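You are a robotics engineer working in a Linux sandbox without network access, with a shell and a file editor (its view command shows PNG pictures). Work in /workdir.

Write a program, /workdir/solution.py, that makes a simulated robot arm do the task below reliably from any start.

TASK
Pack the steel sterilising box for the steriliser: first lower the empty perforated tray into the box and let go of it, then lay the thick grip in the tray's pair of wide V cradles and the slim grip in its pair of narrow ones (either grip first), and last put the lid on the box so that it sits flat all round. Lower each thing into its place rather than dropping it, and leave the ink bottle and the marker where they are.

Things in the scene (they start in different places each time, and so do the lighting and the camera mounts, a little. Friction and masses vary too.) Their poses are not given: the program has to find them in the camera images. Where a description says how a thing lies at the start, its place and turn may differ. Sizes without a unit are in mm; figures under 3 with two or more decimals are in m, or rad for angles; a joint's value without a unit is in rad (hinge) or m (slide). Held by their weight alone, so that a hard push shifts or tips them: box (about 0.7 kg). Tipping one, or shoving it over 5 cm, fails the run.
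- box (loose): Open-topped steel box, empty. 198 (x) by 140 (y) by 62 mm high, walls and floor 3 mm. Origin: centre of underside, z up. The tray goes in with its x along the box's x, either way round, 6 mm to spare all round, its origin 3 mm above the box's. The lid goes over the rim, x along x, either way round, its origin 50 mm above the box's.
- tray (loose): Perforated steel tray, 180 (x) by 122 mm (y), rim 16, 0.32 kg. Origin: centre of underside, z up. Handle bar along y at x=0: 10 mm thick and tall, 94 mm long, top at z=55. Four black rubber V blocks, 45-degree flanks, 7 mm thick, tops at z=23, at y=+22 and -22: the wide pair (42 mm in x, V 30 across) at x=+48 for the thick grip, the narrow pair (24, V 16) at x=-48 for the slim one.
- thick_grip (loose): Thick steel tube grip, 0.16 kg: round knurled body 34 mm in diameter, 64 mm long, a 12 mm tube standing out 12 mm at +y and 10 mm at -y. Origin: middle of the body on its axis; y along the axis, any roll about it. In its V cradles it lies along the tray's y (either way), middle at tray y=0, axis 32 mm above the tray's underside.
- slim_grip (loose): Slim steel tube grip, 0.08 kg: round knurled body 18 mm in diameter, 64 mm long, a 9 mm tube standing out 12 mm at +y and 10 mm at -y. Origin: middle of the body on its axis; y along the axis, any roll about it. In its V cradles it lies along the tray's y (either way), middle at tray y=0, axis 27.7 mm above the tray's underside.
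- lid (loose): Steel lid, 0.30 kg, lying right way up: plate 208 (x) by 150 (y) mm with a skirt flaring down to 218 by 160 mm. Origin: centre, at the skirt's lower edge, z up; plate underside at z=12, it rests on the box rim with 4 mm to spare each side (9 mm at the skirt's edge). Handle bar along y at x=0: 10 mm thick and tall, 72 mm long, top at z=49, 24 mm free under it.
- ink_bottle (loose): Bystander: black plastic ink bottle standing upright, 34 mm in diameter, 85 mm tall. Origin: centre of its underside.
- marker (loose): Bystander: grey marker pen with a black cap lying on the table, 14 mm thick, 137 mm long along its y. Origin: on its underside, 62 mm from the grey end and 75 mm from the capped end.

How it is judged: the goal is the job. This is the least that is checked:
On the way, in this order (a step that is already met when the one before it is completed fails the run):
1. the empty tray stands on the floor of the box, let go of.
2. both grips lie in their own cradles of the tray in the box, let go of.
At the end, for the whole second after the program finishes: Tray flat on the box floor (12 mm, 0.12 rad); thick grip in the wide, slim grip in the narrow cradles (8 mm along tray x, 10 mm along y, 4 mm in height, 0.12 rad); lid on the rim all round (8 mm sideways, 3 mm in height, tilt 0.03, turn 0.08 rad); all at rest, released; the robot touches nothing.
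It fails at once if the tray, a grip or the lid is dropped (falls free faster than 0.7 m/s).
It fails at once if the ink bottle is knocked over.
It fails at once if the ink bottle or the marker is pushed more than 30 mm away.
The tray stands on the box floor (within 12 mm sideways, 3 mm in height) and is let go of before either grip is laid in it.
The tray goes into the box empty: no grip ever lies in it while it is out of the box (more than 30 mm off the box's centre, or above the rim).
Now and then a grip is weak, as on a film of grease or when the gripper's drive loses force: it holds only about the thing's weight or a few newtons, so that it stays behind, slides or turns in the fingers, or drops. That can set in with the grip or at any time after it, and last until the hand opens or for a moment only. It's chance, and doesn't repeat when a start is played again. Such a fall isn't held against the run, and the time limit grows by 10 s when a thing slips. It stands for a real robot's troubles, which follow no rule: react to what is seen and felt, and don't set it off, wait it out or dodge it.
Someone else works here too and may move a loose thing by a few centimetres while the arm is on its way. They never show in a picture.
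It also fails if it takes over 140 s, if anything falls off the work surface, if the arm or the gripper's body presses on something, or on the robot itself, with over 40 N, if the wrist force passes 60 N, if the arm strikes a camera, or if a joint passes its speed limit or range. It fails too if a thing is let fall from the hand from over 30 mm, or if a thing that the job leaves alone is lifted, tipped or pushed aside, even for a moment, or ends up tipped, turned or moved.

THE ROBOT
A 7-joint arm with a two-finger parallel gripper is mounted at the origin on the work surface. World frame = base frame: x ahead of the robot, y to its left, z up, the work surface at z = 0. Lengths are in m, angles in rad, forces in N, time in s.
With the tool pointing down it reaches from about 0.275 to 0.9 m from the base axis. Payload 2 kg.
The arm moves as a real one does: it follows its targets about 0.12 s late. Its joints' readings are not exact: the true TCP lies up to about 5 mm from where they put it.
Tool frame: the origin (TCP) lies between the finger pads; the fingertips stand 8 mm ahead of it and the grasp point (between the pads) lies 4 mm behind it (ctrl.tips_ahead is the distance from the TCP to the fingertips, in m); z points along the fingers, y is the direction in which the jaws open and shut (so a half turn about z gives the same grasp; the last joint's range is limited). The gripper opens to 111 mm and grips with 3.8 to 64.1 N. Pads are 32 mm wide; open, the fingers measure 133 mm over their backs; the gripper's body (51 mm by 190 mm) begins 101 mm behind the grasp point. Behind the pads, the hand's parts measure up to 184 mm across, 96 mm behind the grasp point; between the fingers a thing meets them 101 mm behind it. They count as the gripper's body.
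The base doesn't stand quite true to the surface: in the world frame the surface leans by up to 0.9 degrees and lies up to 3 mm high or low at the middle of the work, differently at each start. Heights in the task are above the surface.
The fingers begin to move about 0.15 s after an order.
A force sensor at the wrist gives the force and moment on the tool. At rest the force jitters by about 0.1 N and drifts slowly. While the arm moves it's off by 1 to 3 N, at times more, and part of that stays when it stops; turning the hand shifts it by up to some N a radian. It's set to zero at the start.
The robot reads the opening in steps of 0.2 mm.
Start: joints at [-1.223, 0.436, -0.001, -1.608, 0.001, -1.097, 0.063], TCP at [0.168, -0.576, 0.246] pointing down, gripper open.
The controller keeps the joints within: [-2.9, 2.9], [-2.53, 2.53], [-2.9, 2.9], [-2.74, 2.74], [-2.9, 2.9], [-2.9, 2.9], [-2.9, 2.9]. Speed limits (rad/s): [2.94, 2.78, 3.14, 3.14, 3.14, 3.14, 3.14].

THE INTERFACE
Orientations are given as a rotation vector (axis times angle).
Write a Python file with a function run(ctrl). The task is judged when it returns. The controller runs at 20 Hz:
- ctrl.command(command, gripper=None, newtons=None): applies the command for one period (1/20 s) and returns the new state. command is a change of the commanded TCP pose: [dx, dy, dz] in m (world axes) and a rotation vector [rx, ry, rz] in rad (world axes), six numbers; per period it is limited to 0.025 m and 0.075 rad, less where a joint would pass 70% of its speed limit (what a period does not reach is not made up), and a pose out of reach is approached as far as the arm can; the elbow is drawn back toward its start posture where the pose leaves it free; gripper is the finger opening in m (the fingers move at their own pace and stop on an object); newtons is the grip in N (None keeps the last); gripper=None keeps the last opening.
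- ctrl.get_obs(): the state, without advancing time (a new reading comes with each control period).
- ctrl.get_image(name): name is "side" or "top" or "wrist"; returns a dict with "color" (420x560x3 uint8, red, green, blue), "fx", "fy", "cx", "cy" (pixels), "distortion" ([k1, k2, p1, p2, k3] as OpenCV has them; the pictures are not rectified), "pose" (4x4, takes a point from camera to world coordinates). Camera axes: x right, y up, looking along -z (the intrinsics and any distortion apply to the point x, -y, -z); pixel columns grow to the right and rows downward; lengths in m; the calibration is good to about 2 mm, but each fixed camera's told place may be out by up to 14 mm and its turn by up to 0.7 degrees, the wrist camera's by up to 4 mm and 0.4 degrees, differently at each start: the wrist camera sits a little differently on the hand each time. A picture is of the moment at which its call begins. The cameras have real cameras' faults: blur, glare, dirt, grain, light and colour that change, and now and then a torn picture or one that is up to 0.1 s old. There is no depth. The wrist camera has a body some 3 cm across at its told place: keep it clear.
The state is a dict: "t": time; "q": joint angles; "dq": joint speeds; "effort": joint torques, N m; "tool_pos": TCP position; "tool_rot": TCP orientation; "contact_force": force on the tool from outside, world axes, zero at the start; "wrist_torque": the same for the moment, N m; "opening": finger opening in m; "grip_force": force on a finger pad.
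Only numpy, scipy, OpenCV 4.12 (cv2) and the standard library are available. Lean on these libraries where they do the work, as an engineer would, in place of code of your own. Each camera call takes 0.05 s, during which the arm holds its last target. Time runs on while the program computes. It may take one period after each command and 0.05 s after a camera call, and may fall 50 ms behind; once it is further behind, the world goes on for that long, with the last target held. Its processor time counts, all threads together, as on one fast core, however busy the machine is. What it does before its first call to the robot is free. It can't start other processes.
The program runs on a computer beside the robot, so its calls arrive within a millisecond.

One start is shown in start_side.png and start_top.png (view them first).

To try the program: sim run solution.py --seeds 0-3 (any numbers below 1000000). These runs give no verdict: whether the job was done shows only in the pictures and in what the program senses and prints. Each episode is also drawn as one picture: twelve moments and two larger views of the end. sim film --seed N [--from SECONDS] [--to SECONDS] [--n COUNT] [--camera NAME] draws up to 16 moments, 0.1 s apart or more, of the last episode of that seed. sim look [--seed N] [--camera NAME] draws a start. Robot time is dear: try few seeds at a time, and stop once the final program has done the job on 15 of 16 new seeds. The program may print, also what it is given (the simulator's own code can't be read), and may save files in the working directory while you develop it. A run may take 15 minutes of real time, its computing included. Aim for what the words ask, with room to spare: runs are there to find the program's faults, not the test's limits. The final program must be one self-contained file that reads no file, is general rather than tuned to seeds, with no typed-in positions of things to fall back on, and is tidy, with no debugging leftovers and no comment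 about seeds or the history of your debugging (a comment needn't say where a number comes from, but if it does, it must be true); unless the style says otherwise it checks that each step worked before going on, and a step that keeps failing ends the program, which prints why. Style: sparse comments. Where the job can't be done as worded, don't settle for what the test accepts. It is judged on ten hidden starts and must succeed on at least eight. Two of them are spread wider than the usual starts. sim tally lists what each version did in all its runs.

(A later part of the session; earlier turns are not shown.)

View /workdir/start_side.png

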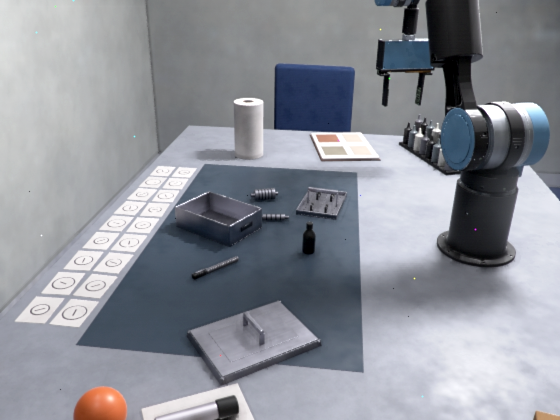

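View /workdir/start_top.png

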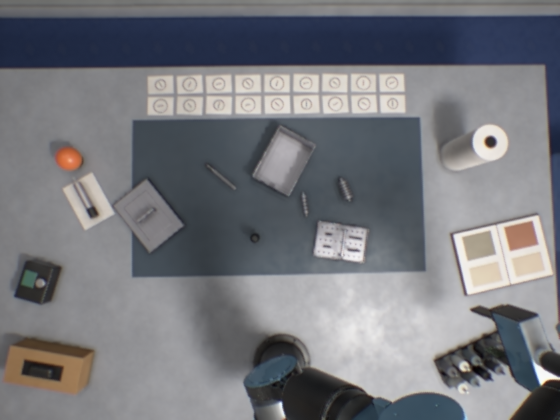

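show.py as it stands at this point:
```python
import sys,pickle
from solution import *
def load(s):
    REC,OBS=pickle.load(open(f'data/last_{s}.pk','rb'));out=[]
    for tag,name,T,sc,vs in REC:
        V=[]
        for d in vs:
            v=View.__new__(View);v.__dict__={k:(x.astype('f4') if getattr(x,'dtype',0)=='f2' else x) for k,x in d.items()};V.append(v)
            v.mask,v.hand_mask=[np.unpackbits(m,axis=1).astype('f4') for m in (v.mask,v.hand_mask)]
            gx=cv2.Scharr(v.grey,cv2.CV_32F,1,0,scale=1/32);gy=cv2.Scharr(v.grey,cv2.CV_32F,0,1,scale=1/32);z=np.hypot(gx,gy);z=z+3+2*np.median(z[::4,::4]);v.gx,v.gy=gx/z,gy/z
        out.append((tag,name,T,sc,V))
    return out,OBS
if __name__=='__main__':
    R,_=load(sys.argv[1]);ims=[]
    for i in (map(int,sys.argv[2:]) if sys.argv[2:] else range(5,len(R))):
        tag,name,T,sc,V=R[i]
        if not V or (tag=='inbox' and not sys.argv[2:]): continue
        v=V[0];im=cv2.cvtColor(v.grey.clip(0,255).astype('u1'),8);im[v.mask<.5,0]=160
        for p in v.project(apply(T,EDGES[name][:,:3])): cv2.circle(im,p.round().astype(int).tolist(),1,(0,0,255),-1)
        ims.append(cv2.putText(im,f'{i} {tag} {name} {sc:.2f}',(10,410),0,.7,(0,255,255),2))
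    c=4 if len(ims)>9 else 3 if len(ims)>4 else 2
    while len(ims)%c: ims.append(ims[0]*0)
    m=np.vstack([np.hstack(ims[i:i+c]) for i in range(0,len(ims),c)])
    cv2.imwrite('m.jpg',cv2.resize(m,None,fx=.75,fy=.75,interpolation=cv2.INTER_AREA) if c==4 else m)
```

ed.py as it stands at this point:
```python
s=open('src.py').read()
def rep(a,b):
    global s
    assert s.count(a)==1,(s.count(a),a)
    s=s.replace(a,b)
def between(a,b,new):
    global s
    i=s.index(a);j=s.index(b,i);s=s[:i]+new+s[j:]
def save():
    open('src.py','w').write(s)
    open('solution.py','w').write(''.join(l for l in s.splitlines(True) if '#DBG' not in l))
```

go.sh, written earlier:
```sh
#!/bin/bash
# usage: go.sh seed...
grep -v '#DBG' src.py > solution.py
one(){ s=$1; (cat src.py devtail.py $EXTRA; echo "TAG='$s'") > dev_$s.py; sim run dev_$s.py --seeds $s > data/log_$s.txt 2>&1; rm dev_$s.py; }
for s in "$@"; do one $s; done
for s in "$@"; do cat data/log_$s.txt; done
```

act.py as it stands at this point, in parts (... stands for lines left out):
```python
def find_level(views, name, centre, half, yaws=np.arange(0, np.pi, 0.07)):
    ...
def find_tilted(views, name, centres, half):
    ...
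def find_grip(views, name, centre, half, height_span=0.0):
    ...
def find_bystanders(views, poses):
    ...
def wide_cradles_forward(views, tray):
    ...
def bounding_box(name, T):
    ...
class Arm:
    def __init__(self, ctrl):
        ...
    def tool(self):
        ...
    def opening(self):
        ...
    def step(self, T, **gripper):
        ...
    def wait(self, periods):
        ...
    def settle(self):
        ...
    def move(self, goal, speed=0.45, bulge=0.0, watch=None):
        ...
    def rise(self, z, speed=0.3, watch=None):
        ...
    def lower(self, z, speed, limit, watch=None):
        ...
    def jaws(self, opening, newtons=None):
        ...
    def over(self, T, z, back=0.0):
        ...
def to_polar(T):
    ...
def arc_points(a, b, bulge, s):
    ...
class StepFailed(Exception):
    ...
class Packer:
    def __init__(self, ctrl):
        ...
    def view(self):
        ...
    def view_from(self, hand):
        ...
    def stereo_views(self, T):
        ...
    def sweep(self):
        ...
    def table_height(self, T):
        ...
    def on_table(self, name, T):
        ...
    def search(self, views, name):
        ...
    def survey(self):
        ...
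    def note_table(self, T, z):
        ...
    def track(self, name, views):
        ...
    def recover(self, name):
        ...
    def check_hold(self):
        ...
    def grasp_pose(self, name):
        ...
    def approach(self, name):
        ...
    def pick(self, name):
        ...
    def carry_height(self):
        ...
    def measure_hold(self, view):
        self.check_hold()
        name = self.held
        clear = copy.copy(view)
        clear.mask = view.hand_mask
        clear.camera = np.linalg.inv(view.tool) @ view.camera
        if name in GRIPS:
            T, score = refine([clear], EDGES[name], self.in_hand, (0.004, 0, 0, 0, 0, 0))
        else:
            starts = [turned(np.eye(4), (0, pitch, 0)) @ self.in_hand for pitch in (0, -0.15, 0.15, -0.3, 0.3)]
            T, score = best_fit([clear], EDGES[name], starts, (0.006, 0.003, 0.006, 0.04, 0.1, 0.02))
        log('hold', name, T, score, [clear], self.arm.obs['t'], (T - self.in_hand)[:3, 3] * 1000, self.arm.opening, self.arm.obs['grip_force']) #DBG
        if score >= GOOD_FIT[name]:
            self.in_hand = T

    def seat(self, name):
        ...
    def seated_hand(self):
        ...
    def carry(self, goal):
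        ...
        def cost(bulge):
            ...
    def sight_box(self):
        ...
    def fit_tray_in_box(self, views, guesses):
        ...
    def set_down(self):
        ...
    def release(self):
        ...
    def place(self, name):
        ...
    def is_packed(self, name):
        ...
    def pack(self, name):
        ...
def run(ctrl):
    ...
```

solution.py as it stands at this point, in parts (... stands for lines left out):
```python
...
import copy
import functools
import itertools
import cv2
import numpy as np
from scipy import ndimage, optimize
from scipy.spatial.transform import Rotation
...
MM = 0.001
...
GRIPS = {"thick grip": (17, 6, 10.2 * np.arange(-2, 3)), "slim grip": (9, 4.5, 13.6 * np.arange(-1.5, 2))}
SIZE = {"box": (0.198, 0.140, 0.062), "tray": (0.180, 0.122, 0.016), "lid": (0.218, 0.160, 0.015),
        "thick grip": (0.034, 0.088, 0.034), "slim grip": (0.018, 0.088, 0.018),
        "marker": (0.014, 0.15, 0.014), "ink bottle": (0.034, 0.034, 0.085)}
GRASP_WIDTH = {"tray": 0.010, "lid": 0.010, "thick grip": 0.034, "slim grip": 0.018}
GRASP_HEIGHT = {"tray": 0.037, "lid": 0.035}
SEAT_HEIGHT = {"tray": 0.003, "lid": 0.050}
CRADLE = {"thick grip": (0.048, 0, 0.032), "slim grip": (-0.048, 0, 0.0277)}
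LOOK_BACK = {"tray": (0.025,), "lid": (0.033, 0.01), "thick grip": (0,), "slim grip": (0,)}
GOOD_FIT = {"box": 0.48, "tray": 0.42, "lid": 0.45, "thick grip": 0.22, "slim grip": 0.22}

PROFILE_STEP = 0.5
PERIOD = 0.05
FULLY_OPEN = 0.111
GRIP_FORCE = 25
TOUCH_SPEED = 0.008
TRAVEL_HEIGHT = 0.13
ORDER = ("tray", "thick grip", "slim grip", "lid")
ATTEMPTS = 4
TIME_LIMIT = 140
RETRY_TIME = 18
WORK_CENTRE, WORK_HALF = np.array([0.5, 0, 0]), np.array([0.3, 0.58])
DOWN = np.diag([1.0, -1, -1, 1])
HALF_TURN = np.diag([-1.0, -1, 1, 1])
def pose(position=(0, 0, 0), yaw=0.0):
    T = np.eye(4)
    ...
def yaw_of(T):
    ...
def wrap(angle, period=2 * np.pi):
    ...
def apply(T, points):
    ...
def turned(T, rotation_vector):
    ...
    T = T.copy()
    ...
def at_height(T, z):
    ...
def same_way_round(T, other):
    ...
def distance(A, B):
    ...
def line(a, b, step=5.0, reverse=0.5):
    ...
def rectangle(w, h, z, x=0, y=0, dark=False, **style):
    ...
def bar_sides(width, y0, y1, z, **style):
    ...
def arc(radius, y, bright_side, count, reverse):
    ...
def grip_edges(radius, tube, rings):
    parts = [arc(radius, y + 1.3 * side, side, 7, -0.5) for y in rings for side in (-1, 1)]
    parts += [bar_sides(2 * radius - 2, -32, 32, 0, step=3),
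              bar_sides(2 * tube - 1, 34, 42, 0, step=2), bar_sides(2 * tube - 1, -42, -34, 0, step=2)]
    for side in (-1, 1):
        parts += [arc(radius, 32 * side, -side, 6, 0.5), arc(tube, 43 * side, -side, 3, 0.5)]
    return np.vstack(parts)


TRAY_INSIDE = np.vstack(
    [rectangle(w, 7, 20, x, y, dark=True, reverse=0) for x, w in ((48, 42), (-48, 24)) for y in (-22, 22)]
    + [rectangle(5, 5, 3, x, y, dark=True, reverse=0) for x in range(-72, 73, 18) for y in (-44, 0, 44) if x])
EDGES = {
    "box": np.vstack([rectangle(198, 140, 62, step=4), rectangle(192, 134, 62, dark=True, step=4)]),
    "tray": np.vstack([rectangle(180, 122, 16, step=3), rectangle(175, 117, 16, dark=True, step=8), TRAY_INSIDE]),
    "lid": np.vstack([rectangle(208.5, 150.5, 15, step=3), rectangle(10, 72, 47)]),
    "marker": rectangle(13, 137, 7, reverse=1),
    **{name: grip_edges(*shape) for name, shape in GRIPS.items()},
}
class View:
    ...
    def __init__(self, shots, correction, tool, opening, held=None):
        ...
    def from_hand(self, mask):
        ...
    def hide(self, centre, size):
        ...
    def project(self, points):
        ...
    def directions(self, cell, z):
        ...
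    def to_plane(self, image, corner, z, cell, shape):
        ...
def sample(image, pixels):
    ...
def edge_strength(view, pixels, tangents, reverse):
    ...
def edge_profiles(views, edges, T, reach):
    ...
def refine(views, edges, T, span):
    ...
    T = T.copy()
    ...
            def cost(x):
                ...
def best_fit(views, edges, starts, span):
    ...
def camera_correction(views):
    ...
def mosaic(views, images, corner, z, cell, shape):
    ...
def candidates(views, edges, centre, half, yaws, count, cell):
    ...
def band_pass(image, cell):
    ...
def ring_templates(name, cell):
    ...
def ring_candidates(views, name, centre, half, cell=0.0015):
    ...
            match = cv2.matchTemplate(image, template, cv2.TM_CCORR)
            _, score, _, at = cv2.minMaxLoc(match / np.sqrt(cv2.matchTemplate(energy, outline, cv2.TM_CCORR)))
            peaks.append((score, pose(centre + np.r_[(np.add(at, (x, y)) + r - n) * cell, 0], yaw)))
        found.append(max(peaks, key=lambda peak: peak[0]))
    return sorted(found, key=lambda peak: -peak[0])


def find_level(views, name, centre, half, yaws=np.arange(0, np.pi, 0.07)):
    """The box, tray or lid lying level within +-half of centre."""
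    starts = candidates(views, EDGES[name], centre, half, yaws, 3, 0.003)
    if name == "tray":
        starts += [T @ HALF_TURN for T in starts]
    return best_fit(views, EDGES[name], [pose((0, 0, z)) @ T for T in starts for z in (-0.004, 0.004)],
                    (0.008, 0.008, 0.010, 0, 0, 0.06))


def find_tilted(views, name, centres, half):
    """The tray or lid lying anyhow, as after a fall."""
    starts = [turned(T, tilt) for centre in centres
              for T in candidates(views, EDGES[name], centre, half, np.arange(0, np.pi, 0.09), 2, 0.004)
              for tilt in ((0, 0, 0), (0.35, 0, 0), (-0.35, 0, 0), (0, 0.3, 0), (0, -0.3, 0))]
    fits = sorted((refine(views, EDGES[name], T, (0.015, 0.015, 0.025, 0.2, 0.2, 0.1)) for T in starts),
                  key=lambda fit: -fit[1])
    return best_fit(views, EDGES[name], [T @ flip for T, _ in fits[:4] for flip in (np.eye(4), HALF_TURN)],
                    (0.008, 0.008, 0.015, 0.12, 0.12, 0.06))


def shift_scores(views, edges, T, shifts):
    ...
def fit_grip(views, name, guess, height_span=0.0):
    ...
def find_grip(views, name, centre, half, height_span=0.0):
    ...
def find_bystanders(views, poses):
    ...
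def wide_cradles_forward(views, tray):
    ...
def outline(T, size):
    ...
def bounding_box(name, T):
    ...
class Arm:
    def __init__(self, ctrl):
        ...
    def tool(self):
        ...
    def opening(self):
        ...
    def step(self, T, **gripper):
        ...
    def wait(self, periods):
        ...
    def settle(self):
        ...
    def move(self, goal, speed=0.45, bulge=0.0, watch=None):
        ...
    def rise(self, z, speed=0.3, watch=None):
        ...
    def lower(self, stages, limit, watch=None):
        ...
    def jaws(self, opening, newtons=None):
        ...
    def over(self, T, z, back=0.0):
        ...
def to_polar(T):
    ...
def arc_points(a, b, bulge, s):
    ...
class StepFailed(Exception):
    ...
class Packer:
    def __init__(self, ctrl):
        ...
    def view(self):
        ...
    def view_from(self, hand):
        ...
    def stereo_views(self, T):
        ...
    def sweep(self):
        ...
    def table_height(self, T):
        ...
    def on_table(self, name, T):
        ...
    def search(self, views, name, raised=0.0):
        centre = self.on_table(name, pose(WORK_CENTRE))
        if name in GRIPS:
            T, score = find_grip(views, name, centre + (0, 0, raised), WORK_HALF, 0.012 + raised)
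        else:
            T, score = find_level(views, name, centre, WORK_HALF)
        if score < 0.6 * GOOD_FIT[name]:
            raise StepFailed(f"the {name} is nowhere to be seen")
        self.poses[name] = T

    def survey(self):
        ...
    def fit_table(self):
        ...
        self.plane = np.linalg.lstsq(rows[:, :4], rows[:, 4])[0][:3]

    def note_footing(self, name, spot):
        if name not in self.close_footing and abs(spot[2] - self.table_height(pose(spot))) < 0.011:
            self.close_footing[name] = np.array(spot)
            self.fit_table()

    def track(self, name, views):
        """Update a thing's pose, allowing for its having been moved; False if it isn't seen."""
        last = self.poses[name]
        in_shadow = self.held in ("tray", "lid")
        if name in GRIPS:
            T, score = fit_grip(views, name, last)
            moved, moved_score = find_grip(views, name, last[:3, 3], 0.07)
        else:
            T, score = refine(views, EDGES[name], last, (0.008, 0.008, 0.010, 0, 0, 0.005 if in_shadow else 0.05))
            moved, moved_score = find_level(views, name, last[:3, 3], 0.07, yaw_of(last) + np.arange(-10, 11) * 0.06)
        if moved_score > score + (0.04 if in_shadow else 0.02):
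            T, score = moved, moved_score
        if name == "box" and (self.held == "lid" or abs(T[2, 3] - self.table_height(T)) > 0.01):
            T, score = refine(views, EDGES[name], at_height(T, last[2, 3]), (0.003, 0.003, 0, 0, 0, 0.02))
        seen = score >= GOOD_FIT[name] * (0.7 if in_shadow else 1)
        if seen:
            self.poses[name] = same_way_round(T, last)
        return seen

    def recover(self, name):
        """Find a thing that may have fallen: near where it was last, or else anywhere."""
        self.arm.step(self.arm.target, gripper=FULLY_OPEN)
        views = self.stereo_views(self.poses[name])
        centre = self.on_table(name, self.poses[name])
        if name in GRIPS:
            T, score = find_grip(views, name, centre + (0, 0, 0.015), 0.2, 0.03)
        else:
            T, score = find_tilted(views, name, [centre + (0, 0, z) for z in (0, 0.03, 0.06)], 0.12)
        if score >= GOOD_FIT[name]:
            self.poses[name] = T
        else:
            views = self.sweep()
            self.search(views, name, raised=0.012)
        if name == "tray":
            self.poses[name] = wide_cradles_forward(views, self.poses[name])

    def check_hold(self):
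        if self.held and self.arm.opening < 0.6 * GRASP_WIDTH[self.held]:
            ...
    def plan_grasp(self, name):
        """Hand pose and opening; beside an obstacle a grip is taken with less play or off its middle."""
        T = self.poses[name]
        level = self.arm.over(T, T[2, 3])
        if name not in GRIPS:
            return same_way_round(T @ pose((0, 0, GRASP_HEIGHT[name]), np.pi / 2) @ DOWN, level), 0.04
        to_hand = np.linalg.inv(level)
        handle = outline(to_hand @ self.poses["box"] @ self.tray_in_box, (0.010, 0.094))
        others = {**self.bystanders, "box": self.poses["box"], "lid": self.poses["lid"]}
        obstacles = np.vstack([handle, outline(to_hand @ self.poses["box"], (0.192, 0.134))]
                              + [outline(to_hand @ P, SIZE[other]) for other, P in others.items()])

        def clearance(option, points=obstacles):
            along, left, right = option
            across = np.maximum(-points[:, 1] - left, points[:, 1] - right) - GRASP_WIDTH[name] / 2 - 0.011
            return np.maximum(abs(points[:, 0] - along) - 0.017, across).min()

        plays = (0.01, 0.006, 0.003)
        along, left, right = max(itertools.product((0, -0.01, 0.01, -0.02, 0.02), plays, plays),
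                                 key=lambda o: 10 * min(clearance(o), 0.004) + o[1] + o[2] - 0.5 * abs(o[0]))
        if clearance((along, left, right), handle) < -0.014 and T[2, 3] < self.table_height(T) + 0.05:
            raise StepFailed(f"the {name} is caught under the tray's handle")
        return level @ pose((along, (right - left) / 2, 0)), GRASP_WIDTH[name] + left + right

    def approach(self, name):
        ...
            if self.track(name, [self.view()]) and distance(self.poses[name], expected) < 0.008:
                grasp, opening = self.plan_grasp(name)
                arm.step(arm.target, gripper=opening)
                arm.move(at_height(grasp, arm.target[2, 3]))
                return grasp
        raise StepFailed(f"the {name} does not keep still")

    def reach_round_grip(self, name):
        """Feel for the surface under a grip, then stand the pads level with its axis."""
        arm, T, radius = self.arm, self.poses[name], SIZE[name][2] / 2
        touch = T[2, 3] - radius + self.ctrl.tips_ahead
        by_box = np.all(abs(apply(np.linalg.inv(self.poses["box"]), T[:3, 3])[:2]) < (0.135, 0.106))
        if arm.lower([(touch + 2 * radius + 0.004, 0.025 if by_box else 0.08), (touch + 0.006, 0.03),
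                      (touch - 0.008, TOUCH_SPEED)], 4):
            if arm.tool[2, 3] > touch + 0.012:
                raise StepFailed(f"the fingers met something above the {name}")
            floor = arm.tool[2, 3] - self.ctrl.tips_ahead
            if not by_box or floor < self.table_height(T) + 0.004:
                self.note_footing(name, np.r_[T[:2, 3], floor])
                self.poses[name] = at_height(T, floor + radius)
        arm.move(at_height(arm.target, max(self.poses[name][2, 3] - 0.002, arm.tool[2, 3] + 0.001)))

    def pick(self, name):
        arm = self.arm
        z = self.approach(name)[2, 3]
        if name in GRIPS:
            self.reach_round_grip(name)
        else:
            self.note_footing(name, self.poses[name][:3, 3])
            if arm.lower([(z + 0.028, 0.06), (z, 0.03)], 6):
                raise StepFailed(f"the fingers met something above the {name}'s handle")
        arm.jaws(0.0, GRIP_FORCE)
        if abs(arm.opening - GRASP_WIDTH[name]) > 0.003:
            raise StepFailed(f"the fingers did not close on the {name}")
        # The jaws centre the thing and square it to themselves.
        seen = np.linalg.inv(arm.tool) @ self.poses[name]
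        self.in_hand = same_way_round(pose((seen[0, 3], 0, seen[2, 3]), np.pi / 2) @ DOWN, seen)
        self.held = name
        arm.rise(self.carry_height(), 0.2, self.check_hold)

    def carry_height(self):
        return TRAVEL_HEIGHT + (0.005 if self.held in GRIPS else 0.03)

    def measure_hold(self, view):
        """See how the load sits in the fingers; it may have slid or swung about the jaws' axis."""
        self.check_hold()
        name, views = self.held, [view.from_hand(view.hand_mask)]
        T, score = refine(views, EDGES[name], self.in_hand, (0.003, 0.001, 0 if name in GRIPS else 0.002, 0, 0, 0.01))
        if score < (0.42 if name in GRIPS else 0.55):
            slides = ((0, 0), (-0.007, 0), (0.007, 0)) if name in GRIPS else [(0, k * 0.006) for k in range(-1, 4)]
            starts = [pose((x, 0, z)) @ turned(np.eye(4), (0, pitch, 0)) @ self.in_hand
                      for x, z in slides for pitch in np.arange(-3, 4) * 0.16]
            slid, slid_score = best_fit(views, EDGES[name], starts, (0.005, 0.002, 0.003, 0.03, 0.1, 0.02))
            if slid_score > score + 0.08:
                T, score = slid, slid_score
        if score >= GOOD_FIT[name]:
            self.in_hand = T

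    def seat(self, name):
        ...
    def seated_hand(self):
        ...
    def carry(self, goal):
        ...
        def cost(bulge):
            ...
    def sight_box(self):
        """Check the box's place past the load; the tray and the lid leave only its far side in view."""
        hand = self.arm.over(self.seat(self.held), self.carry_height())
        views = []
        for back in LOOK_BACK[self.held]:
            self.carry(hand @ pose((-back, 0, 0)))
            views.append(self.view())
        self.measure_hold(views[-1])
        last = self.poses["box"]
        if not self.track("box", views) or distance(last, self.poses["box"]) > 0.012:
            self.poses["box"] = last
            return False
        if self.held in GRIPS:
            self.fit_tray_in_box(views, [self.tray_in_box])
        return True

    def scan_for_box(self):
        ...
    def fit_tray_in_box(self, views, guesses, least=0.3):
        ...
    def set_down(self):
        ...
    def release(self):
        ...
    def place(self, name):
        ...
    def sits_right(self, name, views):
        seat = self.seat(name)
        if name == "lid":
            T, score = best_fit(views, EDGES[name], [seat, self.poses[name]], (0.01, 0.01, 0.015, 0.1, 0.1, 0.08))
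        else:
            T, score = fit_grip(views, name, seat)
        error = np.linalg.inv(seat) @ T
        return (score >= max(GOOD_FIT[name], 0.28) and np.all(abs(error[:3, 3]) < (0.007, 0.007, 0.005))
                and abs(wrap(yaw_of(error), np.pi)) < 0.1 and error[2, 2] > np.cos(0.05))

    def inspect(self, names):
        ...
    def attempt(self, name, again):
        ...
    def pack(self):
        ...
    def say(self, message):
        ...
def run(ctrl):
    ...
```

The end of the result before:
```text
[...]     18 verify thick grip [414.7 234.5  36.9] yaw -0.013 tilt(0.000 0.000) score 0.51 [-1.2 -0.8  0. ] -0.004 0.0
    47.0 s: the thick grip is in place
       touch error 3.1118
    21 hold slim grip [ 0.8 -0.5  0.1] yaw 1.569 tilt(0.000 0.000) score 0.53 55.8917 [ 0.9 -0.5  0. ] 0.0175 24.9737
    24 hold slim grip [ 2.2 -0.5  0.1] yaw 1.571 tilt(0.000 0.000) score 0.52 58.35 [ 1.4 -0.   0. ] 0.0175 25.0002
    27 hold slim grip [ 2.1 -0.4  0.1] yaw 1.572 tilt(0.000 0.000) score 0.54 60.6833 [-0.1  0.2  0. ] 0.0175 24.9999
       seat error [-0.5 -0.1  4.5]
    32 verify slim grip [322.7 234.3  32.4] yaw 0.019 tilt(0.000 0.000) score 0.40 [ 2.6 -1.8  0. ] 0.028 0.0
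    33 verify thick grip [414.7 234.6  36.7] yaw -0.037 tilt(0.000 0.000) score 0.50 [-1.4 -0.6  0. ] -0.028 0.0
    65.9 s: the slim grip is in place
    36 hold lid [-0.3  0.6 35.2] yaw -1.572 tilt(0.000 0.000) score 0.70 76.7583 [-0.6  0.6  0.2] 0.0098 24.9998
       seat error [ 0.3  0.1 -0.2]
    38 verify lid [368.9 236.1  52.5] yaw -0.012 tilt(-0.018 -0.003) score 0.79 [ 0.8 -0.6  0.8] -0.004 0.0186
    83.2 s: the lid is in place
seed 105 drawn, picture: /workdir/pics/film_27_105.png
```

```bash
cd /workdir; for s in 102 104 105; do cp data/last_$s.pk data/last_${s}a.pk; done; grep -A14 "63.4 s" data/log_102.txt;grep -A10 "60.9 s" data/log_104.txt; grep -A10 "21 hold" data/log_105.txt; python3 show.py 105 22 23 25 28; cp m.jpg m2.jpg; python3 show.py 102 20 21 26 30; python3 -c "
import cv2,numpy as np
cv2.imwrite('m.jpg',np.vstack([cv2.imread('m.jpg'),cv2.imread('m2.jpg')]))"
```

View /workdir/m.jpg

```text
    63.4 s: the slim grip is not in place
    28 recover slim grip [483.7 333.1  20.5] yaw 2.898 tilt(0.000 0.000) score 0.45 65.975
    29 track slim grip [480.1 332.9  20.5] yaw 2.858 tilt(0.000 0.000) score 0.35 67.7667 [-3.6 -0.2  0. ]
    30 track slim grip [480.4 332.4  20.5] yaw 2.887 tilt(0.000 0.000) score 0.42 69.1417 [ 0.3 -0.5  0. ]
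       contact 73.425 0.0156 [-3.3  0.4 16.6] [-3.3  0.3 17.1]
       touch error -3.9164
       closed 74.075 0.0235 24.9972 [-0.6 -0.1 -3.8]
    74.1 s: the fingers did not close on the slim grip
    31 track box [429.8 334.6  -0.8] yaw 2.884 tilt(0.000 0.000) score 0.78 76.375 [0. 0. 0.]
    32 inbox tray [432.3 334.7   2.2] yaw 2.893 tilt(0.000 0.000) score 0.32 [-2.4 -0.7  3. ]
    33 verify slim grip [480.2 334.7  29.9] yaw 2.892 tilt(0.000 0.000) score 0.50 [  1.6 -11.7   0. ] -0.0012 0.0
    34 verify thick grip [386.6 345.8  34.2] yaw 2.899 tilt(0.000 0.000) score 0.43 [-0.9  0.5  0. ] 0.0059 0.0
    76.4 s: the slim grip is not in place
    35 recover slim grip [481.3 334.2  26.2] yaw 2.908 tilt(0.000 0.000) score 0.45 78.8667
    36 track slim grip [479.5 334.4  26.2] yaw 2.888 tilt(0.000 0.000) score 0.37 80.6417 [-1.8  0.2  0. ]
    60.9 s: the slim grip is not in place
    28 recover slim grip [573.8   0.5  27.5] yaw 2.710 tilt(0.000 0.000) score 0.34 63.5417
    29 track slim grip [569.6   3.   27.5] yaw 2.618 tilt(0.000 0.000) score 0.32 65.3167 [-4.2  2.5  0. ]
    30 track slim grip [569.6   3.   27.5] yaw 2.624 tilt(0.000 0.000) score 0.33 66.8083 [-0.1  0.   0. ]
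       closed 71.7917 0.0231 24.9546 [-0.2  0.2 -3.3]
    71.8 s: the fingers did not close on the slim grip
    31 track box [608.8 -25.2  -2.8] yaw 2.678 tilt(0.000 0.000) score 0.82 73.9917 [0.1 0.  0.2]
    32 inbox tray [610.8 -27.4   0.2] yaw -0.454 tilt(0.000 0.000) score 0.33 [-2.8  1.   3. ]
    33 verify thick grip [652.4 -49.4  32.2] yaw -0.473 tilt(0.000 0.000) score 0.40 [-1.  -1.5  0. ] -0.0197 0.0
    34 verify slim grip [574.9   0.7  27.9] yaw -0.403 tilt(0.000 0.000) score 0.36 [3.4 9.5 0. ] 0.0502 0.0
    74.0 s: the slim grip is not in place
    21 hold slim grip [ 0.8 -0.5  0.1] yaw 1.569 tilt(0.000 0.000) score 0.53 55.8917 [ 0.9 -0.5  0. ] 0.0175 24.9737
    22 track box [381.5 236.2  -1.4] yaw -0.005 tilt(0.000 0.000) score 0.71 55.8917 [13.6 -0.2 -3.3]
    23 track box [368.1 236.2   2. ] yaw -0.007 tilt(0.000 0.000) score 0.80 57.1167 [ 0.3 -0.3  0.1]
    24 hold slim grip [ 2.2 -0.5  0.1] yaw 1.571 tilt(0.000 0.000) score 0.52 58.35 [ 1.4 -0.   0. ] 0.0175 25.0002
    25 track box [383.1 236.3  12.1] yaw -0.005 tilt(0.000 0.000) score 0.76 58.35 [15.   0.1 10.1]
    26 track box [368.1 236.2   2.1] yaw -0.007 tilt(0.000 0.000) score 0.80 59.5083 [0.  0.  0.1]
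    27 hold slim grip [ 2.1 -0.4  0.1] yaw 1.572 tilt(0.000 0.000) score 0.54 60.6833 [-0.1  0.2  0. ] 0.0175 24.9999
    28 track box [367.3 236.4   2.3] yaw -0.006 tilt(0.000 0.000) score 0.67 60.6833 [-0.8  0.2  0.2]
    29 inbox tray [367.6 235.8   5.3] yaw -0.005 tilt(0.000 0.000) score 0.40 [ 0.3 -0.6  3. ]
       contact 63.6083 0.0375 [-2.7 -0.5 10.3] [-2.5 -0.6 10.3]
       seat error [-0.5 -0.1  4.5]
```

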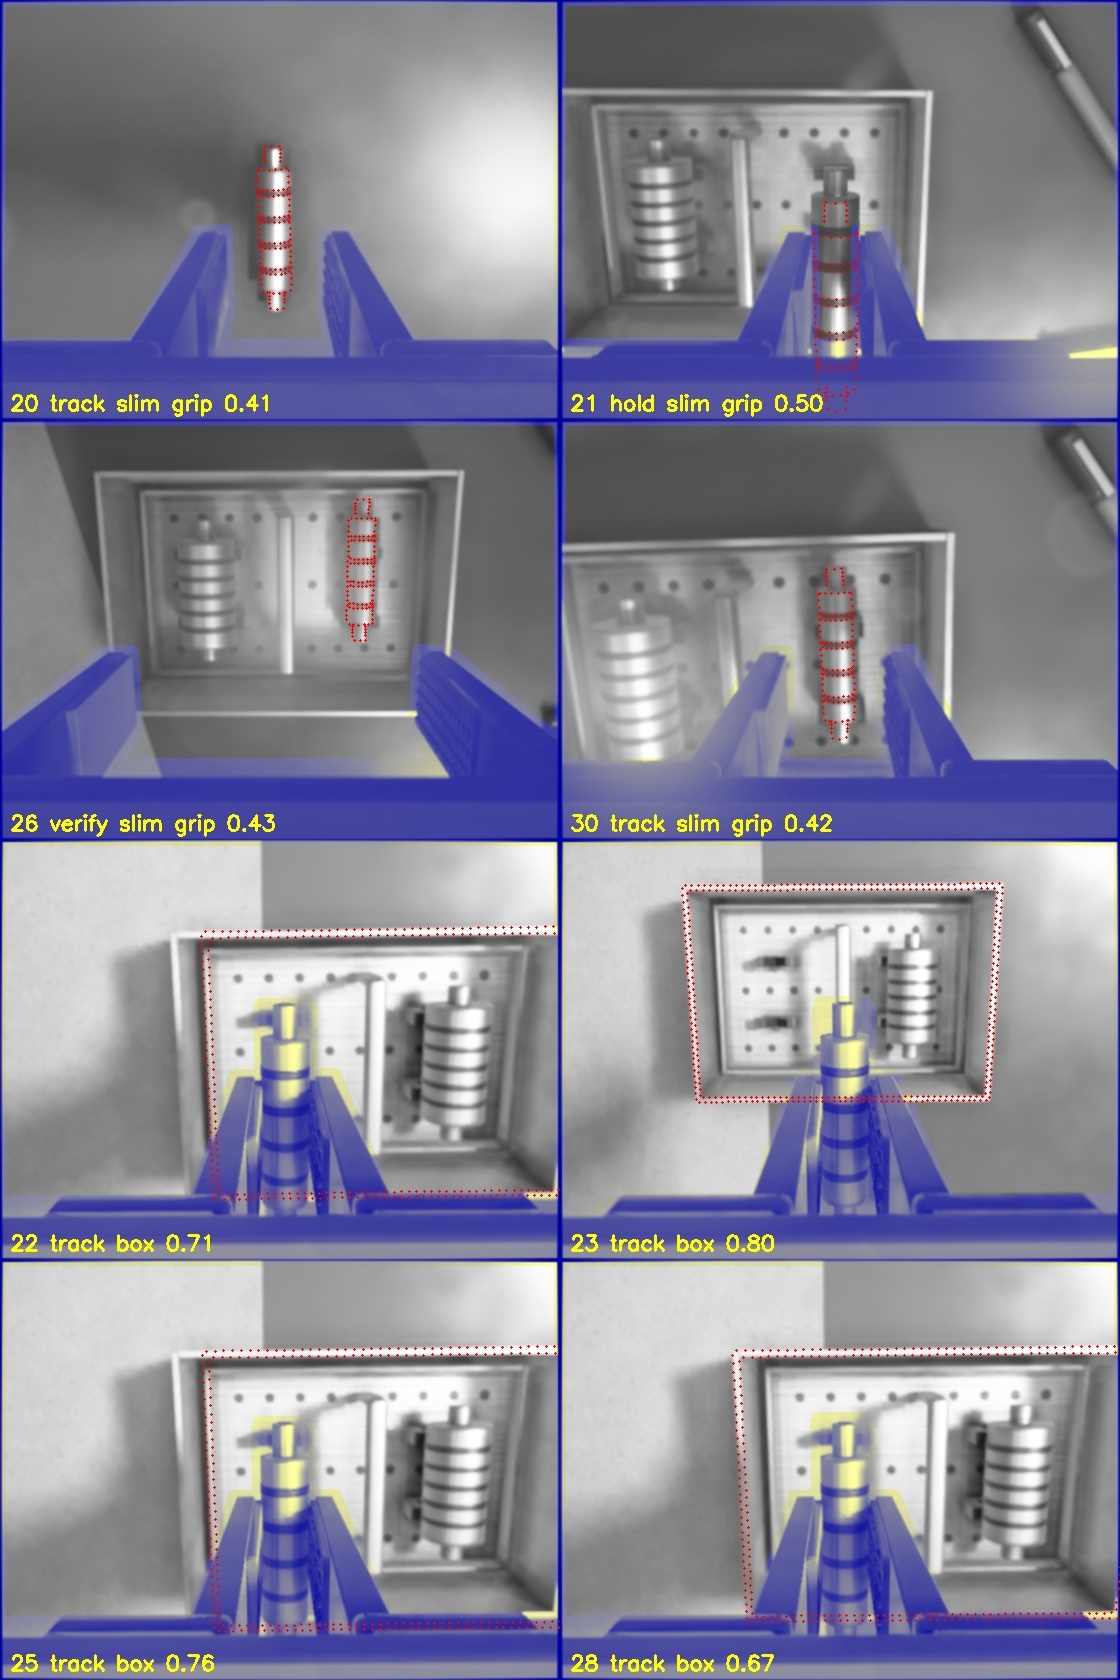

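```bash
cd /workdir; python3 - <<'E'
from ed import *
between('            slides = ((0, 0)','        log(\'hold\'','''            slides = (0,) if name in GRIPS else np.arange(-1, 4) * 0.006
            starts = [turned(pose((0, 0, z)), (0, pitch, 0)) @ self.in_hand for z in slides for pitch in np.arange(-3, 4) * 0.16]
            slid, slid_score = best_fit(views, EDGES[name], starts, (0.003, 0.002, 0.003, 0.03, 0.1, 0.02))
            if slid_score > score + (0.15 if name in GRIPS else 0.08):
                T, score = slid, slid_score
''')
between('    def track(','    def recover','''    def track(self, name, views):
        """Update a thing's pose, allowing for its having been moved; False if it isn't seen."""
        last = self.poses[name]
        in_shadow = self.held in ("tray", "lid")
        if name in GRIPS:
            T, score = fit_grip(views, name, last)
            moved, moved_score = find_grip(views, name, last[:3, 3], 0.07)
        else:
            height_span = 0 if name == "box" and name in self.close_footing else 0.01
            T, score = refine(views, EDGES[name], last, (0.008, 0.008, height_span, 0, 0, 0.005 if in_shadow else 0.05))
            yaws = yaw_of(last) + np.arange(-10, 11) * 0.06
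            moved, moved_score = find_level(views, name, last[:3, 3], 0.07, yaws, height_span)
        if moved_score > score + (0.02 if name in GRIPS else 0.04 if in_shadow else 0.07):
            T, score = moved, moved_score
        log('track', name, T, score, views, self.arm.obs['t'], (T - last)[:3, 3] * 1000) #DBG
        seen = score >= GOOD_FIT[name] * (0.7 if in_shadow else 1)
        if seen:
            self.poses[name] = same_way_round(T, last)
        return seen

    def cradle_height(self, name):
        """Height of a grip's axis if it lies in either pair of cradles, else None."""
        tray = self.poses["box"] @ self.tray_in_box
        T = np.linalg.inv(tray) @ self.poses[name]
        if abs(abs(T[0, 3]) - 0.048) > 0.007 or abs(T[1, 3]) > 0.025 or abs(wrap(yaw_of(T), np.pi)) > 0.25:
            return None
        own = T[0, 3] * CRADLE[name][0] > 0
        return tray[2, 3] + (CRADLE[name][2] if own else WRONG_CRADLE_HEIGHT[name])

''')
rep('LOOK_BACK = ','WRONG_CRADLE_HEIGHT = {"thick grip": 0.038, "slim grip": 0.0207}\nLOOK_BACK = ')
between('def find_level','def find_tilted','''def find_level(views, name, centre, half, yaws, height_span=0.01):
    """The box, tray or lid lying level within +-half of centre."""
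    starts = candidates(views, EDGES[name], centre, half, yaws, 3, 0.003)
    if name == "tray":
        starts += [T @ HALF_TURN for T in starts]
    starts = [pose((0, 0, z)) @ T for T in starts for z in {-0.4 * height_span, 0.4 * height_span}]
    return best_fit(views, EDGES[name], starts, (0.008, 0.008, height_span, 0, 0, 0.06))


''')
rep('find_level(views, name, centre, WORK_HALF)','find_level(views, name, centre, WORK_HALF, np.arange(0, np.pi, 0.07), 0.013)')
rep('''            self.poses[name] = wide_cradles_forward(views, self.poses[name])
''','''            self.poses[name] = wide_cradles_forward(views, self.poses[name])
        elif name in GRIPS and (z := self.cradle_height(name)):
            self.poses[name][2, 3] = z
''')
between('        to_hand = np.linalg.inv(level)','        if clearance((along','''        to_hand = np.linalg.inv(level)
        tray = to_hand @ self.poses["box"] @ self.tray_in_box
        handle = outline(tray, (0.010, 0.094))
        blocks = np.vstack([outline(tray @ pose((x * MM, y * MM, 0)), (w * MM, 0.007)) for x, y, w in V_BLOCKS])
        others = {**self.bystanders, "box": self.poses["box"], "lid": self.poses["lid"]}
        obstacles = np.vstack([handle, outline(to_hand @ self.poses["box"], (0.192, 0.134))]
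                              + [outline(to_hand @ P, SIZE[other]) for other, P in others.items()])

        def clearance(points, along, left, right):
            across = np.maximum(-points[:, 1] - left, points[:, 1] - right) - GRASP_WIDTH[name] / 2 - 0.011
            return min(np.maximum(abs(points[:, 0] - along) - 0.017, across).min(), 0.004)

        def merit(option):
            along, left, right = option
            return 10 * clearance(obstacles, *option) + 4 * clearance(blocks, *option) + left + right - 0.5 * abs(along)

        plays = (0.01, 0.006, 0.003)
        along, left, right = max(itertools.product(np.arange(-20, 21) * MM, plays, plays), key=merit)
''')
rep('clearance((along, left, right), handle)','clearance(handle, along, left, right)')
rep('for x, w in ((48, 42), (-48, 24)) for y in (-22, 22)]','for x, y, w in V_BLOCKS]')
rep('TRAY_INSIDE = np.vstack(','V_BLOCKS = [(x, y, width) for x, width in ((48, 42), (-48, 24)) for y in (-22, 22)]\nTRAY_INSIDE = np.vstack(')
between('    def reach_round_grip','        arm.jaws(0.0','''    def pinch_height(self, name):
        """TCP height on a grip at which the fingertips will end about level with the V blocks' tops."""
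        return self.poses[name][2, 3] + self.ctrl.tips_ahead - (CRADLE[name][2] - 0.0215)

    def reach_round_grip(self, name):
        """Feel for the surface under a grip, then rise to the pinch height."""
        arm, T, radius = self.arm, self.poses[name], SIZE[name][2] / 2
        touch = T[2, 3] - radius + self.ctrl.tips_ahead
        by_box = np.all(abs(apply(np.linalg.inv(self.poses["box"]), T[:3, 3])[:2]) < (0.135, 0.106))
        if arm.lower([(touch + 2 * radius + 0.004, 0.025 if by_box else 0.08), (touch + 0.007, 0.03),
                      (touch - 0.008, TOUCH_SPEED)], 4):
            log('   touch error', (arm.tool[2, 3] - touch) * 1000) #DBG
            if arm.tool[2, 3] > touch + 0.012:
                raise StepFailed(f"the fingers met something above the {name}")
            floor = arm.tool[2, 3] - self.ctrl.tips_ahead
            if not by_box:
                self.note_footing(name, np.r_[T[:2, 3], floor])
            self.poses[name] = at_height(T, floor + radius)
        arm.move(at_height(arm.target, self.pinch_height(name)))

    def pick(self, name):
        arm = self.arm
        z = self.approach(name)[2, 3]
        if name not in GRIPS:
            self.note_footing(name, self.poses[name][:3, 3])
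            if arm.lower([(z + 0.028, 0.06), (z, 0.03)], 6):
                raise StepFailed(f"the fingers met something by the {name}'s handle")
        elif self.cradle_height(name):
            z = self.pinch_height(name)
            arm.lower([(z + 0.006, 0.03), (z + 0.001, TOUCH_SPEED)], 4)
            if arm.tool[2, 3] > z + 0.006:
                raise StepFailed(f"the fingers met something above the {name}")
        else:
            self.reach_round_grip(name)
''')
rep('''        hand = self.arm.over(self.seat(self.held), self.carry_height())
''','''        # From a little inward of a cradle, all four walls show.
        spot = self.poses["box"] @ self.tray_in_box @ pose((0.75 * CRADLE[self.held][0], 0, 0)) if self.held in GRIPS else self.poses["box"]
        hand = self.arm.over(spot, self.carry_height())
''')
rep('(0.005 if self.held in GRIPS else 0.03)','(0.02 if self.held in GRIPS else 0.03)')
rep('abs(wrap(yaw_of(error), np.pi)) < 0.1 and','abs(wrap(yaw_of(error), np.pi)) < (0.07 if name == "lid" else 0.12) and')
save()
E
cat > inj_shift.py <<'E'

_sd=Packer.set_down
def set_down(self):
    if self.held in OFF:
        print('INJECT shift'); self.in_hand=pose(OFF.pop(self.held))@self.in_hand
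    return _sd(self)
Packer.set_down=set_down
E
echo "OFF={'slim grip':(.011,0,0)}" > d.py; EXTRA="inj_shift.py d.py" ./go.sh 102 | grep -E "^seed|peaks| s: |error|verify|hold|INJ|recover|closed"
./go.sh 104 105 106 107 | grep -E "^seed|peaks| s: |error|verify|hold"
```

```text
seed 102: ran (116.22 s, 7.77 s of it while the program computed)
  peaks (forces smoothed over 0.04 s; joint_speed as a share of its limit): {'wrist_N': 22.19, 'joint_speed': 0.23}; upsets: ['tray was moved 26 mm at 14.9 s']
       closed 20.35 0.0096 25.0021 [ 0.2  0.3 -2.9]
    7 hold tray [ 0.1  0.2 36.9] yaw -1.571 tilt(0.000 0.000) score 0.56 25.0 [-0.4  0.2  0.4] 0.0096 25.0016
       seat error [ 0.3  0.2 -1.4]
    31.5 s: the tray is in place
       touch error 2.3964
       closed 38.2417 0.0336 24.9532 [-0.4 -0.1 -1.9]
    13 hold thick grip [ 1.2 -0.2 -2.3] yaw -1.581 tilt(0.000 0.000) score 0.46 41.0417 [ 1.  -0.2  0. ] 0.0336 24.9531
       seat error [-0.1 -0.1  2.5]
    18 verify thick grip [385.2 346.3  34.1] yaw 2.861 tilt(0.000 0.000) score 0.42 [0.4 1.2 0. ] -0.0181 0.0
    46.8 s: the thick grip is in place
       touch error 1.5464
       closed 54.45 0.0175 24.999 [-0.1 -0.  -1.1]
    21 hold slim grip [ 1.1 -0.7  1.4] yaw -1.573 tilt(0.000 0.000) score 0.40 58.35 [ 0.9 -0.7  0. ] 0.0175 24.9992
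    INJECT shift
       seat error [ 0.1 -0.1  3.7]
    26 verify thick grip [386.1 346.1  34.1] yaw 2.883 tilt(0.000 0.000) score 0.43 [-0.9  1.2  0. ] 0.0072 0.0
    27 verify slim grip [473.6 311.4  29.8] yaw 2.865 tilt(0.000 0.000) score 0.46 [ 1.6 11.7  0. ] -0.0108 0.0
    64.1 s: the slim grip is not in place
    28 recover slim grip [475.3 310.6  27.2] yaw 2.852 tilt(0.000 0.000) score 0.47 66.6167
       closed 73.0583 0.0175 24.9564 [ 0.   0.  -0.9]
    31 hold slim grip [-10.8  -0.3   2.7] yaw -1.580 tilt(0.000 0.000) score 0.46 74.6083 [ 0.1 -0.3  0. ] 0.0175 24.9563
       seat error [0.1 0.  2.8]
    36 verify thick grip [379.5 346.1  34.1] yaw 2.910 tilt(0.000 0.000) score 0.39 [4.5 3.4 0. ] 0.04 0.0
    37 verify slim grip [470.2 324.5  29.8] yaw 2.900 tilt(0.000 0.000) score 0.41 [ 7.3 -0.1  0. ] 0.0294 0.0
    80.3 s: the slim grip is not in place
    38 recover slim grip [471.4 323.4  20. ] yaw 2.840 tilt(0.000 0.000) score 0.42 82.8167
       closed 89.4417 0.0175 24.7854 [-0.2  0.7  2.6]
    41 hold slim grip [ 1.2 -0.   2.8] yaw -1.570 tilt(0.000 0.000) score 0.44 91.0917 [ 0. -0.  0.] 0.0175 24.7775
       seat error [0.1 0.  3.6]
    46 verify thick grip [379.7 345.9  34.1] yaw 2.914 tilt(0.000 0.000) score 0.39 [4.3 3.5 0. ] 0.0431 0.0
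    47 verify slim grip [470.2 324.4  29.8] yaw 2.900 tilt(0.000 0.000) score 0.41 [ 7.3 -0.   0. ] 0.0294 0.0
    96.7 s: the slim grip is not in place
    48 recover slim grip [472.  323.2  20.5] yaw 2.910 tilt(0.000 0.000) score 0.44 99.15
       closed 107.5333 0.0175 24.9945 [ 0.3 -0.5  5.2]
    51 hold slim grip [ 0.8 -0.7  2.6] yaw -1.577 tilt(0.000 0.000) score 0.46 109.0833 [ 0.1 -0.7  0. ] 0.0175 24.9939
       seat error [0.1 0.  4. ]
    56 verify thick grip [378.6 346.3  34.1] yaw 2.907 tilt(0.000 0.000) score 0.40 [5.3 3.4 0. ] 0.0361 0.0
    57 verify slim grip [469.3 323.4  29.8] yaw 2.894 tilt(0.000 0.000) score 0.41 [7.8 1.3 0. ] 0.0232 0.0
    114.6 s: the slim grip is not in place
    114.6 s: stopped, the slim grip is not in place after 4 attempts
seed 102 drawn, picture: /workdir/pics/film_28_102.png
seed 104: ran (84.67 s, 7.32 s of it while the program computed)
  peaks (forces smoothed over 0.04 s; joint_speed as a share of its limit): {'wrist_N': 28.37, 'joint_speed': 0.26}
    7 hold tray [ 0.1  0.2 37.2] yaw 1.572 tilt(0.000 0.000) score 0.63 23.875 [-0.1  0.2  0. ] 0.0098 25.0012
       seat error [ 0.2 -0.6 -0.3]
    30.3 s: the tray is in place
       touch error 1.9025
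    13 hold thick grip [ 0.6 -0.2 -1.4] yaw -1.581 tilt(0.000 0.000) score 0.53 40.275 [ 0.7 -0.2  0. ] 0.0338 24.6596
       seat error [ 0.1 -0.5  1.9]
    18 verify thick grip [652.7 -49.5  32.1] yaw -0.477 tilt(0.000 0.000) score 0.40 [-0.8 -2.   0. ] -0.0237 0.0
    46.2 s: the thick grip is in place
       touch error 2.134
    21 hold slim grip [1.5 0.1 2.7] yaw 1.571 tilt(0.000 0.000) score 0.39 56.1583 [1.1 0.1 0. ] 0.0175 24.9718
    56.8 s: the slim grip slipped from the fingers
    26 verify slim grip [573.9  -5.4  27.8] yaw -0.480 tilt(0.000 0.000) score 0.15 [5.4 3.2 0. ] -0.028 0.0
    27 verify thick grip [652.3 -49.3  32.1] yaw -0.481 tilt(0.000 0.000) score 0.41 [-0.9 -2.1  0. ] -0.0289 0.0
    58.3 s: the slim grip is not in place
       touch error 53.3732
    65.6 s: the fingers met something above the slim grip
    33 verify slim grip [583.4   4.6  27.8] yaw -0.413 tilt(0.000 0.000) score 0.13 [ 9.6 16.2  0. ] 0.04 0.0
    34 verify thick grip [652.2 -49.2  32.1] yaw -0.484 tilt(0.000 0.000) score 0.40 [-1.1 -2.   0. ] -0.0314 0.0
    67.2 s: the slim grip is not in place
    72.9 s: the slim grip is caught under the tray's handle
    40 verify slim grip [583.6   4.5  27.8] yaw -0.413 tilt(0.000 0.000) score 0.14 [ 9.7 16.2  0. ] 0.04 0.0
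    41 verify thick grip [652.1 -49.2  32.1] yaw -0.484 tilt(0.000 0.000) score 0.40 [-1.2 -2.1  0. ] -0.031 0.0
    74.5 s: the slim grip is not in place
       touch error 62.1168
    81.5 s: the fingers met something above the slim grip
    47 verify slim grip [571.4  -5.1  27.8] yaw -0.574 tilt(0.000 0.000) score 0.14 [2.9 2.3 0. ] -0.1212 0.0
    48 verify thick grip [652.2 -49.2  32.1] yaw -0.482 tilt(0.000 0.000) score 0.40 [-1.1 -2.   0. ] -0.0287 0.0
    83.1 s: the slim grip is not in place
    83.1 s: stopped, the slim grip is not in place after 4 attempts
seed 104 drawn, picture: /workdir/pics/film_29_104.png
seed 105: ran (81.14 s, 5.24 s of it while the program computed)
  peaks (forces smoothed over 0.04 s; joint_speed as a share of its limit): {'wrist_N': 23.12, 'joint_speed': 0.39}; upsets: ['tray was moved 29 mm at 14.2 s']
    7 hold tray [-0.3 -0.1 37.4] yaw -1.568 tilt(0.000 0.000) score 0.56 22.8333 [-0.7 -0.1  0.9] 0.0096 25.0032
       seat error [-0.  -0.1 -0.6]
    29.1 s: the tray is in place
       touch error 1.4722
    13 hold thick grip [-0.  -0.6 -1.5] yaw -1.561 tilt(0.000 0.000) score 0.52 41.7333 [ 0.3 -0.6  0. ] 0.0336 24.9965
       seat error [ 0.1 -0.   2.1]
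    18 verify thick grip [415.4 234.4  36.8] yaw -0.007 tilt(0.000 0.000) score 0.52 [-1.2 -1.1  0. ] -0.0044 0.0
    47.6 s: the thick grip is in place
       touch error 3.0325
    21 hold slim grip [ 1.  -1.   2.1] yaw 1.576 tilt(0.000 0.000) score 0.55 56.7 [ 1.1 -1.   0. ] 0.0175 25.0002
       seat error [-0.5 -0.3  2.1]
    26 verify thick grip [416.2 234.5  36.8] yaw -0.005 tilt(0.000 0.000) score 0.51 [-1.1 -1.   0. ] -0.0055 0.0
    27 verify slim grip [319.  234.8  32.5] yaw -0.040 tilt(0.000 0.000) score 0.40 [-2.3 -0.6  0. ] -0.0412 0.0
    62.5 s: the slim grip is in place
    30 hold lid [-0.3  0.3 35.3] yaw -1.573 tilt(0.000 0.000) score 0.69 73.3333 [-0.6  0.3  0.3] 0.0098 24.9994
       seat error [ 0.3  0.1 -0.4]
    32 verify lid [369.5 235.8  52.5] yaw -0.009 tilt(-0.019 -0.002) score 0.79 [ 1.1 -0.6  0.6] -0.0041 0.0187
    79.7 s: the lid is in place
seed 105 drawn, picture: /workdir/pics/film_30_105.png
seed 106: ran (85.33 s, 5.97 s of it while the program computed)
  peaks (forces smoothed over 0.04 s; joint_speed as a share of its limit): {'wrist_N': 12.02, 'joint_speed': 0.31}
    7 hold tray [ 0.3  0.2 42.9] yaw -1.568 tilt(-0.024 0.004) score 0.64 22.7167 [-0.   0.2  6. ] 0.0098 25.0003
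       seat error [ 0.3 -0.9 -0.7]
    29.6 s: the tray is in place
       touch error 1.5722
    13 hold thick grip [-0.   0.3 -1.2] yaw -1.569 tilt(0.000 0.000) score 0.57 42.5833 [0.3 0.3 0. ] 0.0336 24.9497
       seat error [-0.3 -0.7  2.6]
    18 verify thick grip [ 516.6 -401.2   29.7] yaw -0.007 tilt(0.000 0.000) score 0.41 [-5.6 -1.7  0. ] 0.0429 0.0
    48.5 s: the thick grip is in place
       touch error 2.0786
    21 hold slim grip [ 0.2 -0.   2.4] yaw 1.579 tilt(0.000 0.000) score 0.51 57.95 [ 0.7 -0.   0. ] 0.0175 24.997
       seat error [-0.6 -0.5  1.4]
    26 verify slim grip [ 427.9 -395.5   25.4] yaw -0.063 tilt(0.000 0.000) score 0.46 [ 1.6 -0.5  0. ] -0.013 0.0
    27 verify thick grip [ 516.6 -401.2   29.7] yaw -0.013 tilt(0.000 0.000) score 0.40 [-5.6 -1.7  0. ] 0.0379 0.0
    63.8 s: the slim grip is in place
    30 hold lid [-0.3 -0.6 36.9] yaw -1.567 tilt(0.000 0.000) score 0.66 77.6667 [-0.4 -0.6  1. ] 0.0098 24.9999
       seat error [ 0.1 -0.8 -0.3]
    32 verify lid [ 472.1 -396.4   44.8] yaw -0.062 tilt(-0.036 0.002) score 0.80 [-0.2  1.1  0. ] -0.0028 0.0359
    83.9 s: the lid is in place
seed 106 drawn, picture: /workdir/pics/film_31_106.png
seed 107: ran (84.04 s, 5.34 s of it while the program computed)
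  peaks (forces smoothed over 0.04 s; joint_speed as a share of its limit): {'wrist_N': 15.51, 'joint_speed': 0.29}
    7 hold tray [ 0.3  0.5 37.3] yaw 1.573 tilt(0.000 0.000) score 0.61 22.85 [-0.6  0.5  0.4] 0.0096 25.0011
       seat error [ 0.3 -0.7 -2.2]
    29.4 s: the tray is in place
       touch error 1.6199
    13 hold thick grip [ 0.4 -0.1 -1.5] yaw -1.572 tilt(0.000 0.000) score 0.54 41.2417 [ 0.4 -0.1  0. ] 0.0336 24.9769
       seat error [ 0.2 -0.6  2.5]
    18 verify thick grip [ 391.3 -355.2   35.1] yaw -2.880 tilt(0.000 0.000) score 0.52 [-1.1  1.3  0. ] 0.0043 0.0
    47.0 s: the thick grip is in place
       touch error 1.1364
    21 hold slim grip [-0.5  1.1  1.7] yaw -1.558 tilt(0.000 0.000) score 0.49 59.5167 [-0.2  1.1  0. ] 0.0175 24.9999
       seat error [-0.1 -0.5 -8.6]
    26 verify slim grip [ 483.7 -330.5   30.8] yaw -2.911 tilt(0.000 0.000) score 0.44 [0.3 1.  0. ] -0.028 0.0
    27 verify thick grip [ 392.2 -355.1   35.1] yaw -2.878 tilt(0.000 0.000) score 0.52 [-1.   1.4  0. ] 0.0048 0.0
    66.6 s: the slim grip is in place
    30 hold lid [-0.7 -1.3 37.7] yaw -1.569 tilt(0.000 0.000) score 0.57 76.9917 [-0.9 -1.3  2.6] 0.01 25.0
       seat error [ 0.2 -0.5  3. ]
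    32 verify lid [ 434.7 -343.5   50.9] yaw 0.263 tilt(0.015 0.015) score 0.80 [-1.5 -2.8  0.8] -0.0022 0.0217
    82.6 s: the lid is in place
seed 107 drawn, picture: /workdir/pics/film_32_107.png
```

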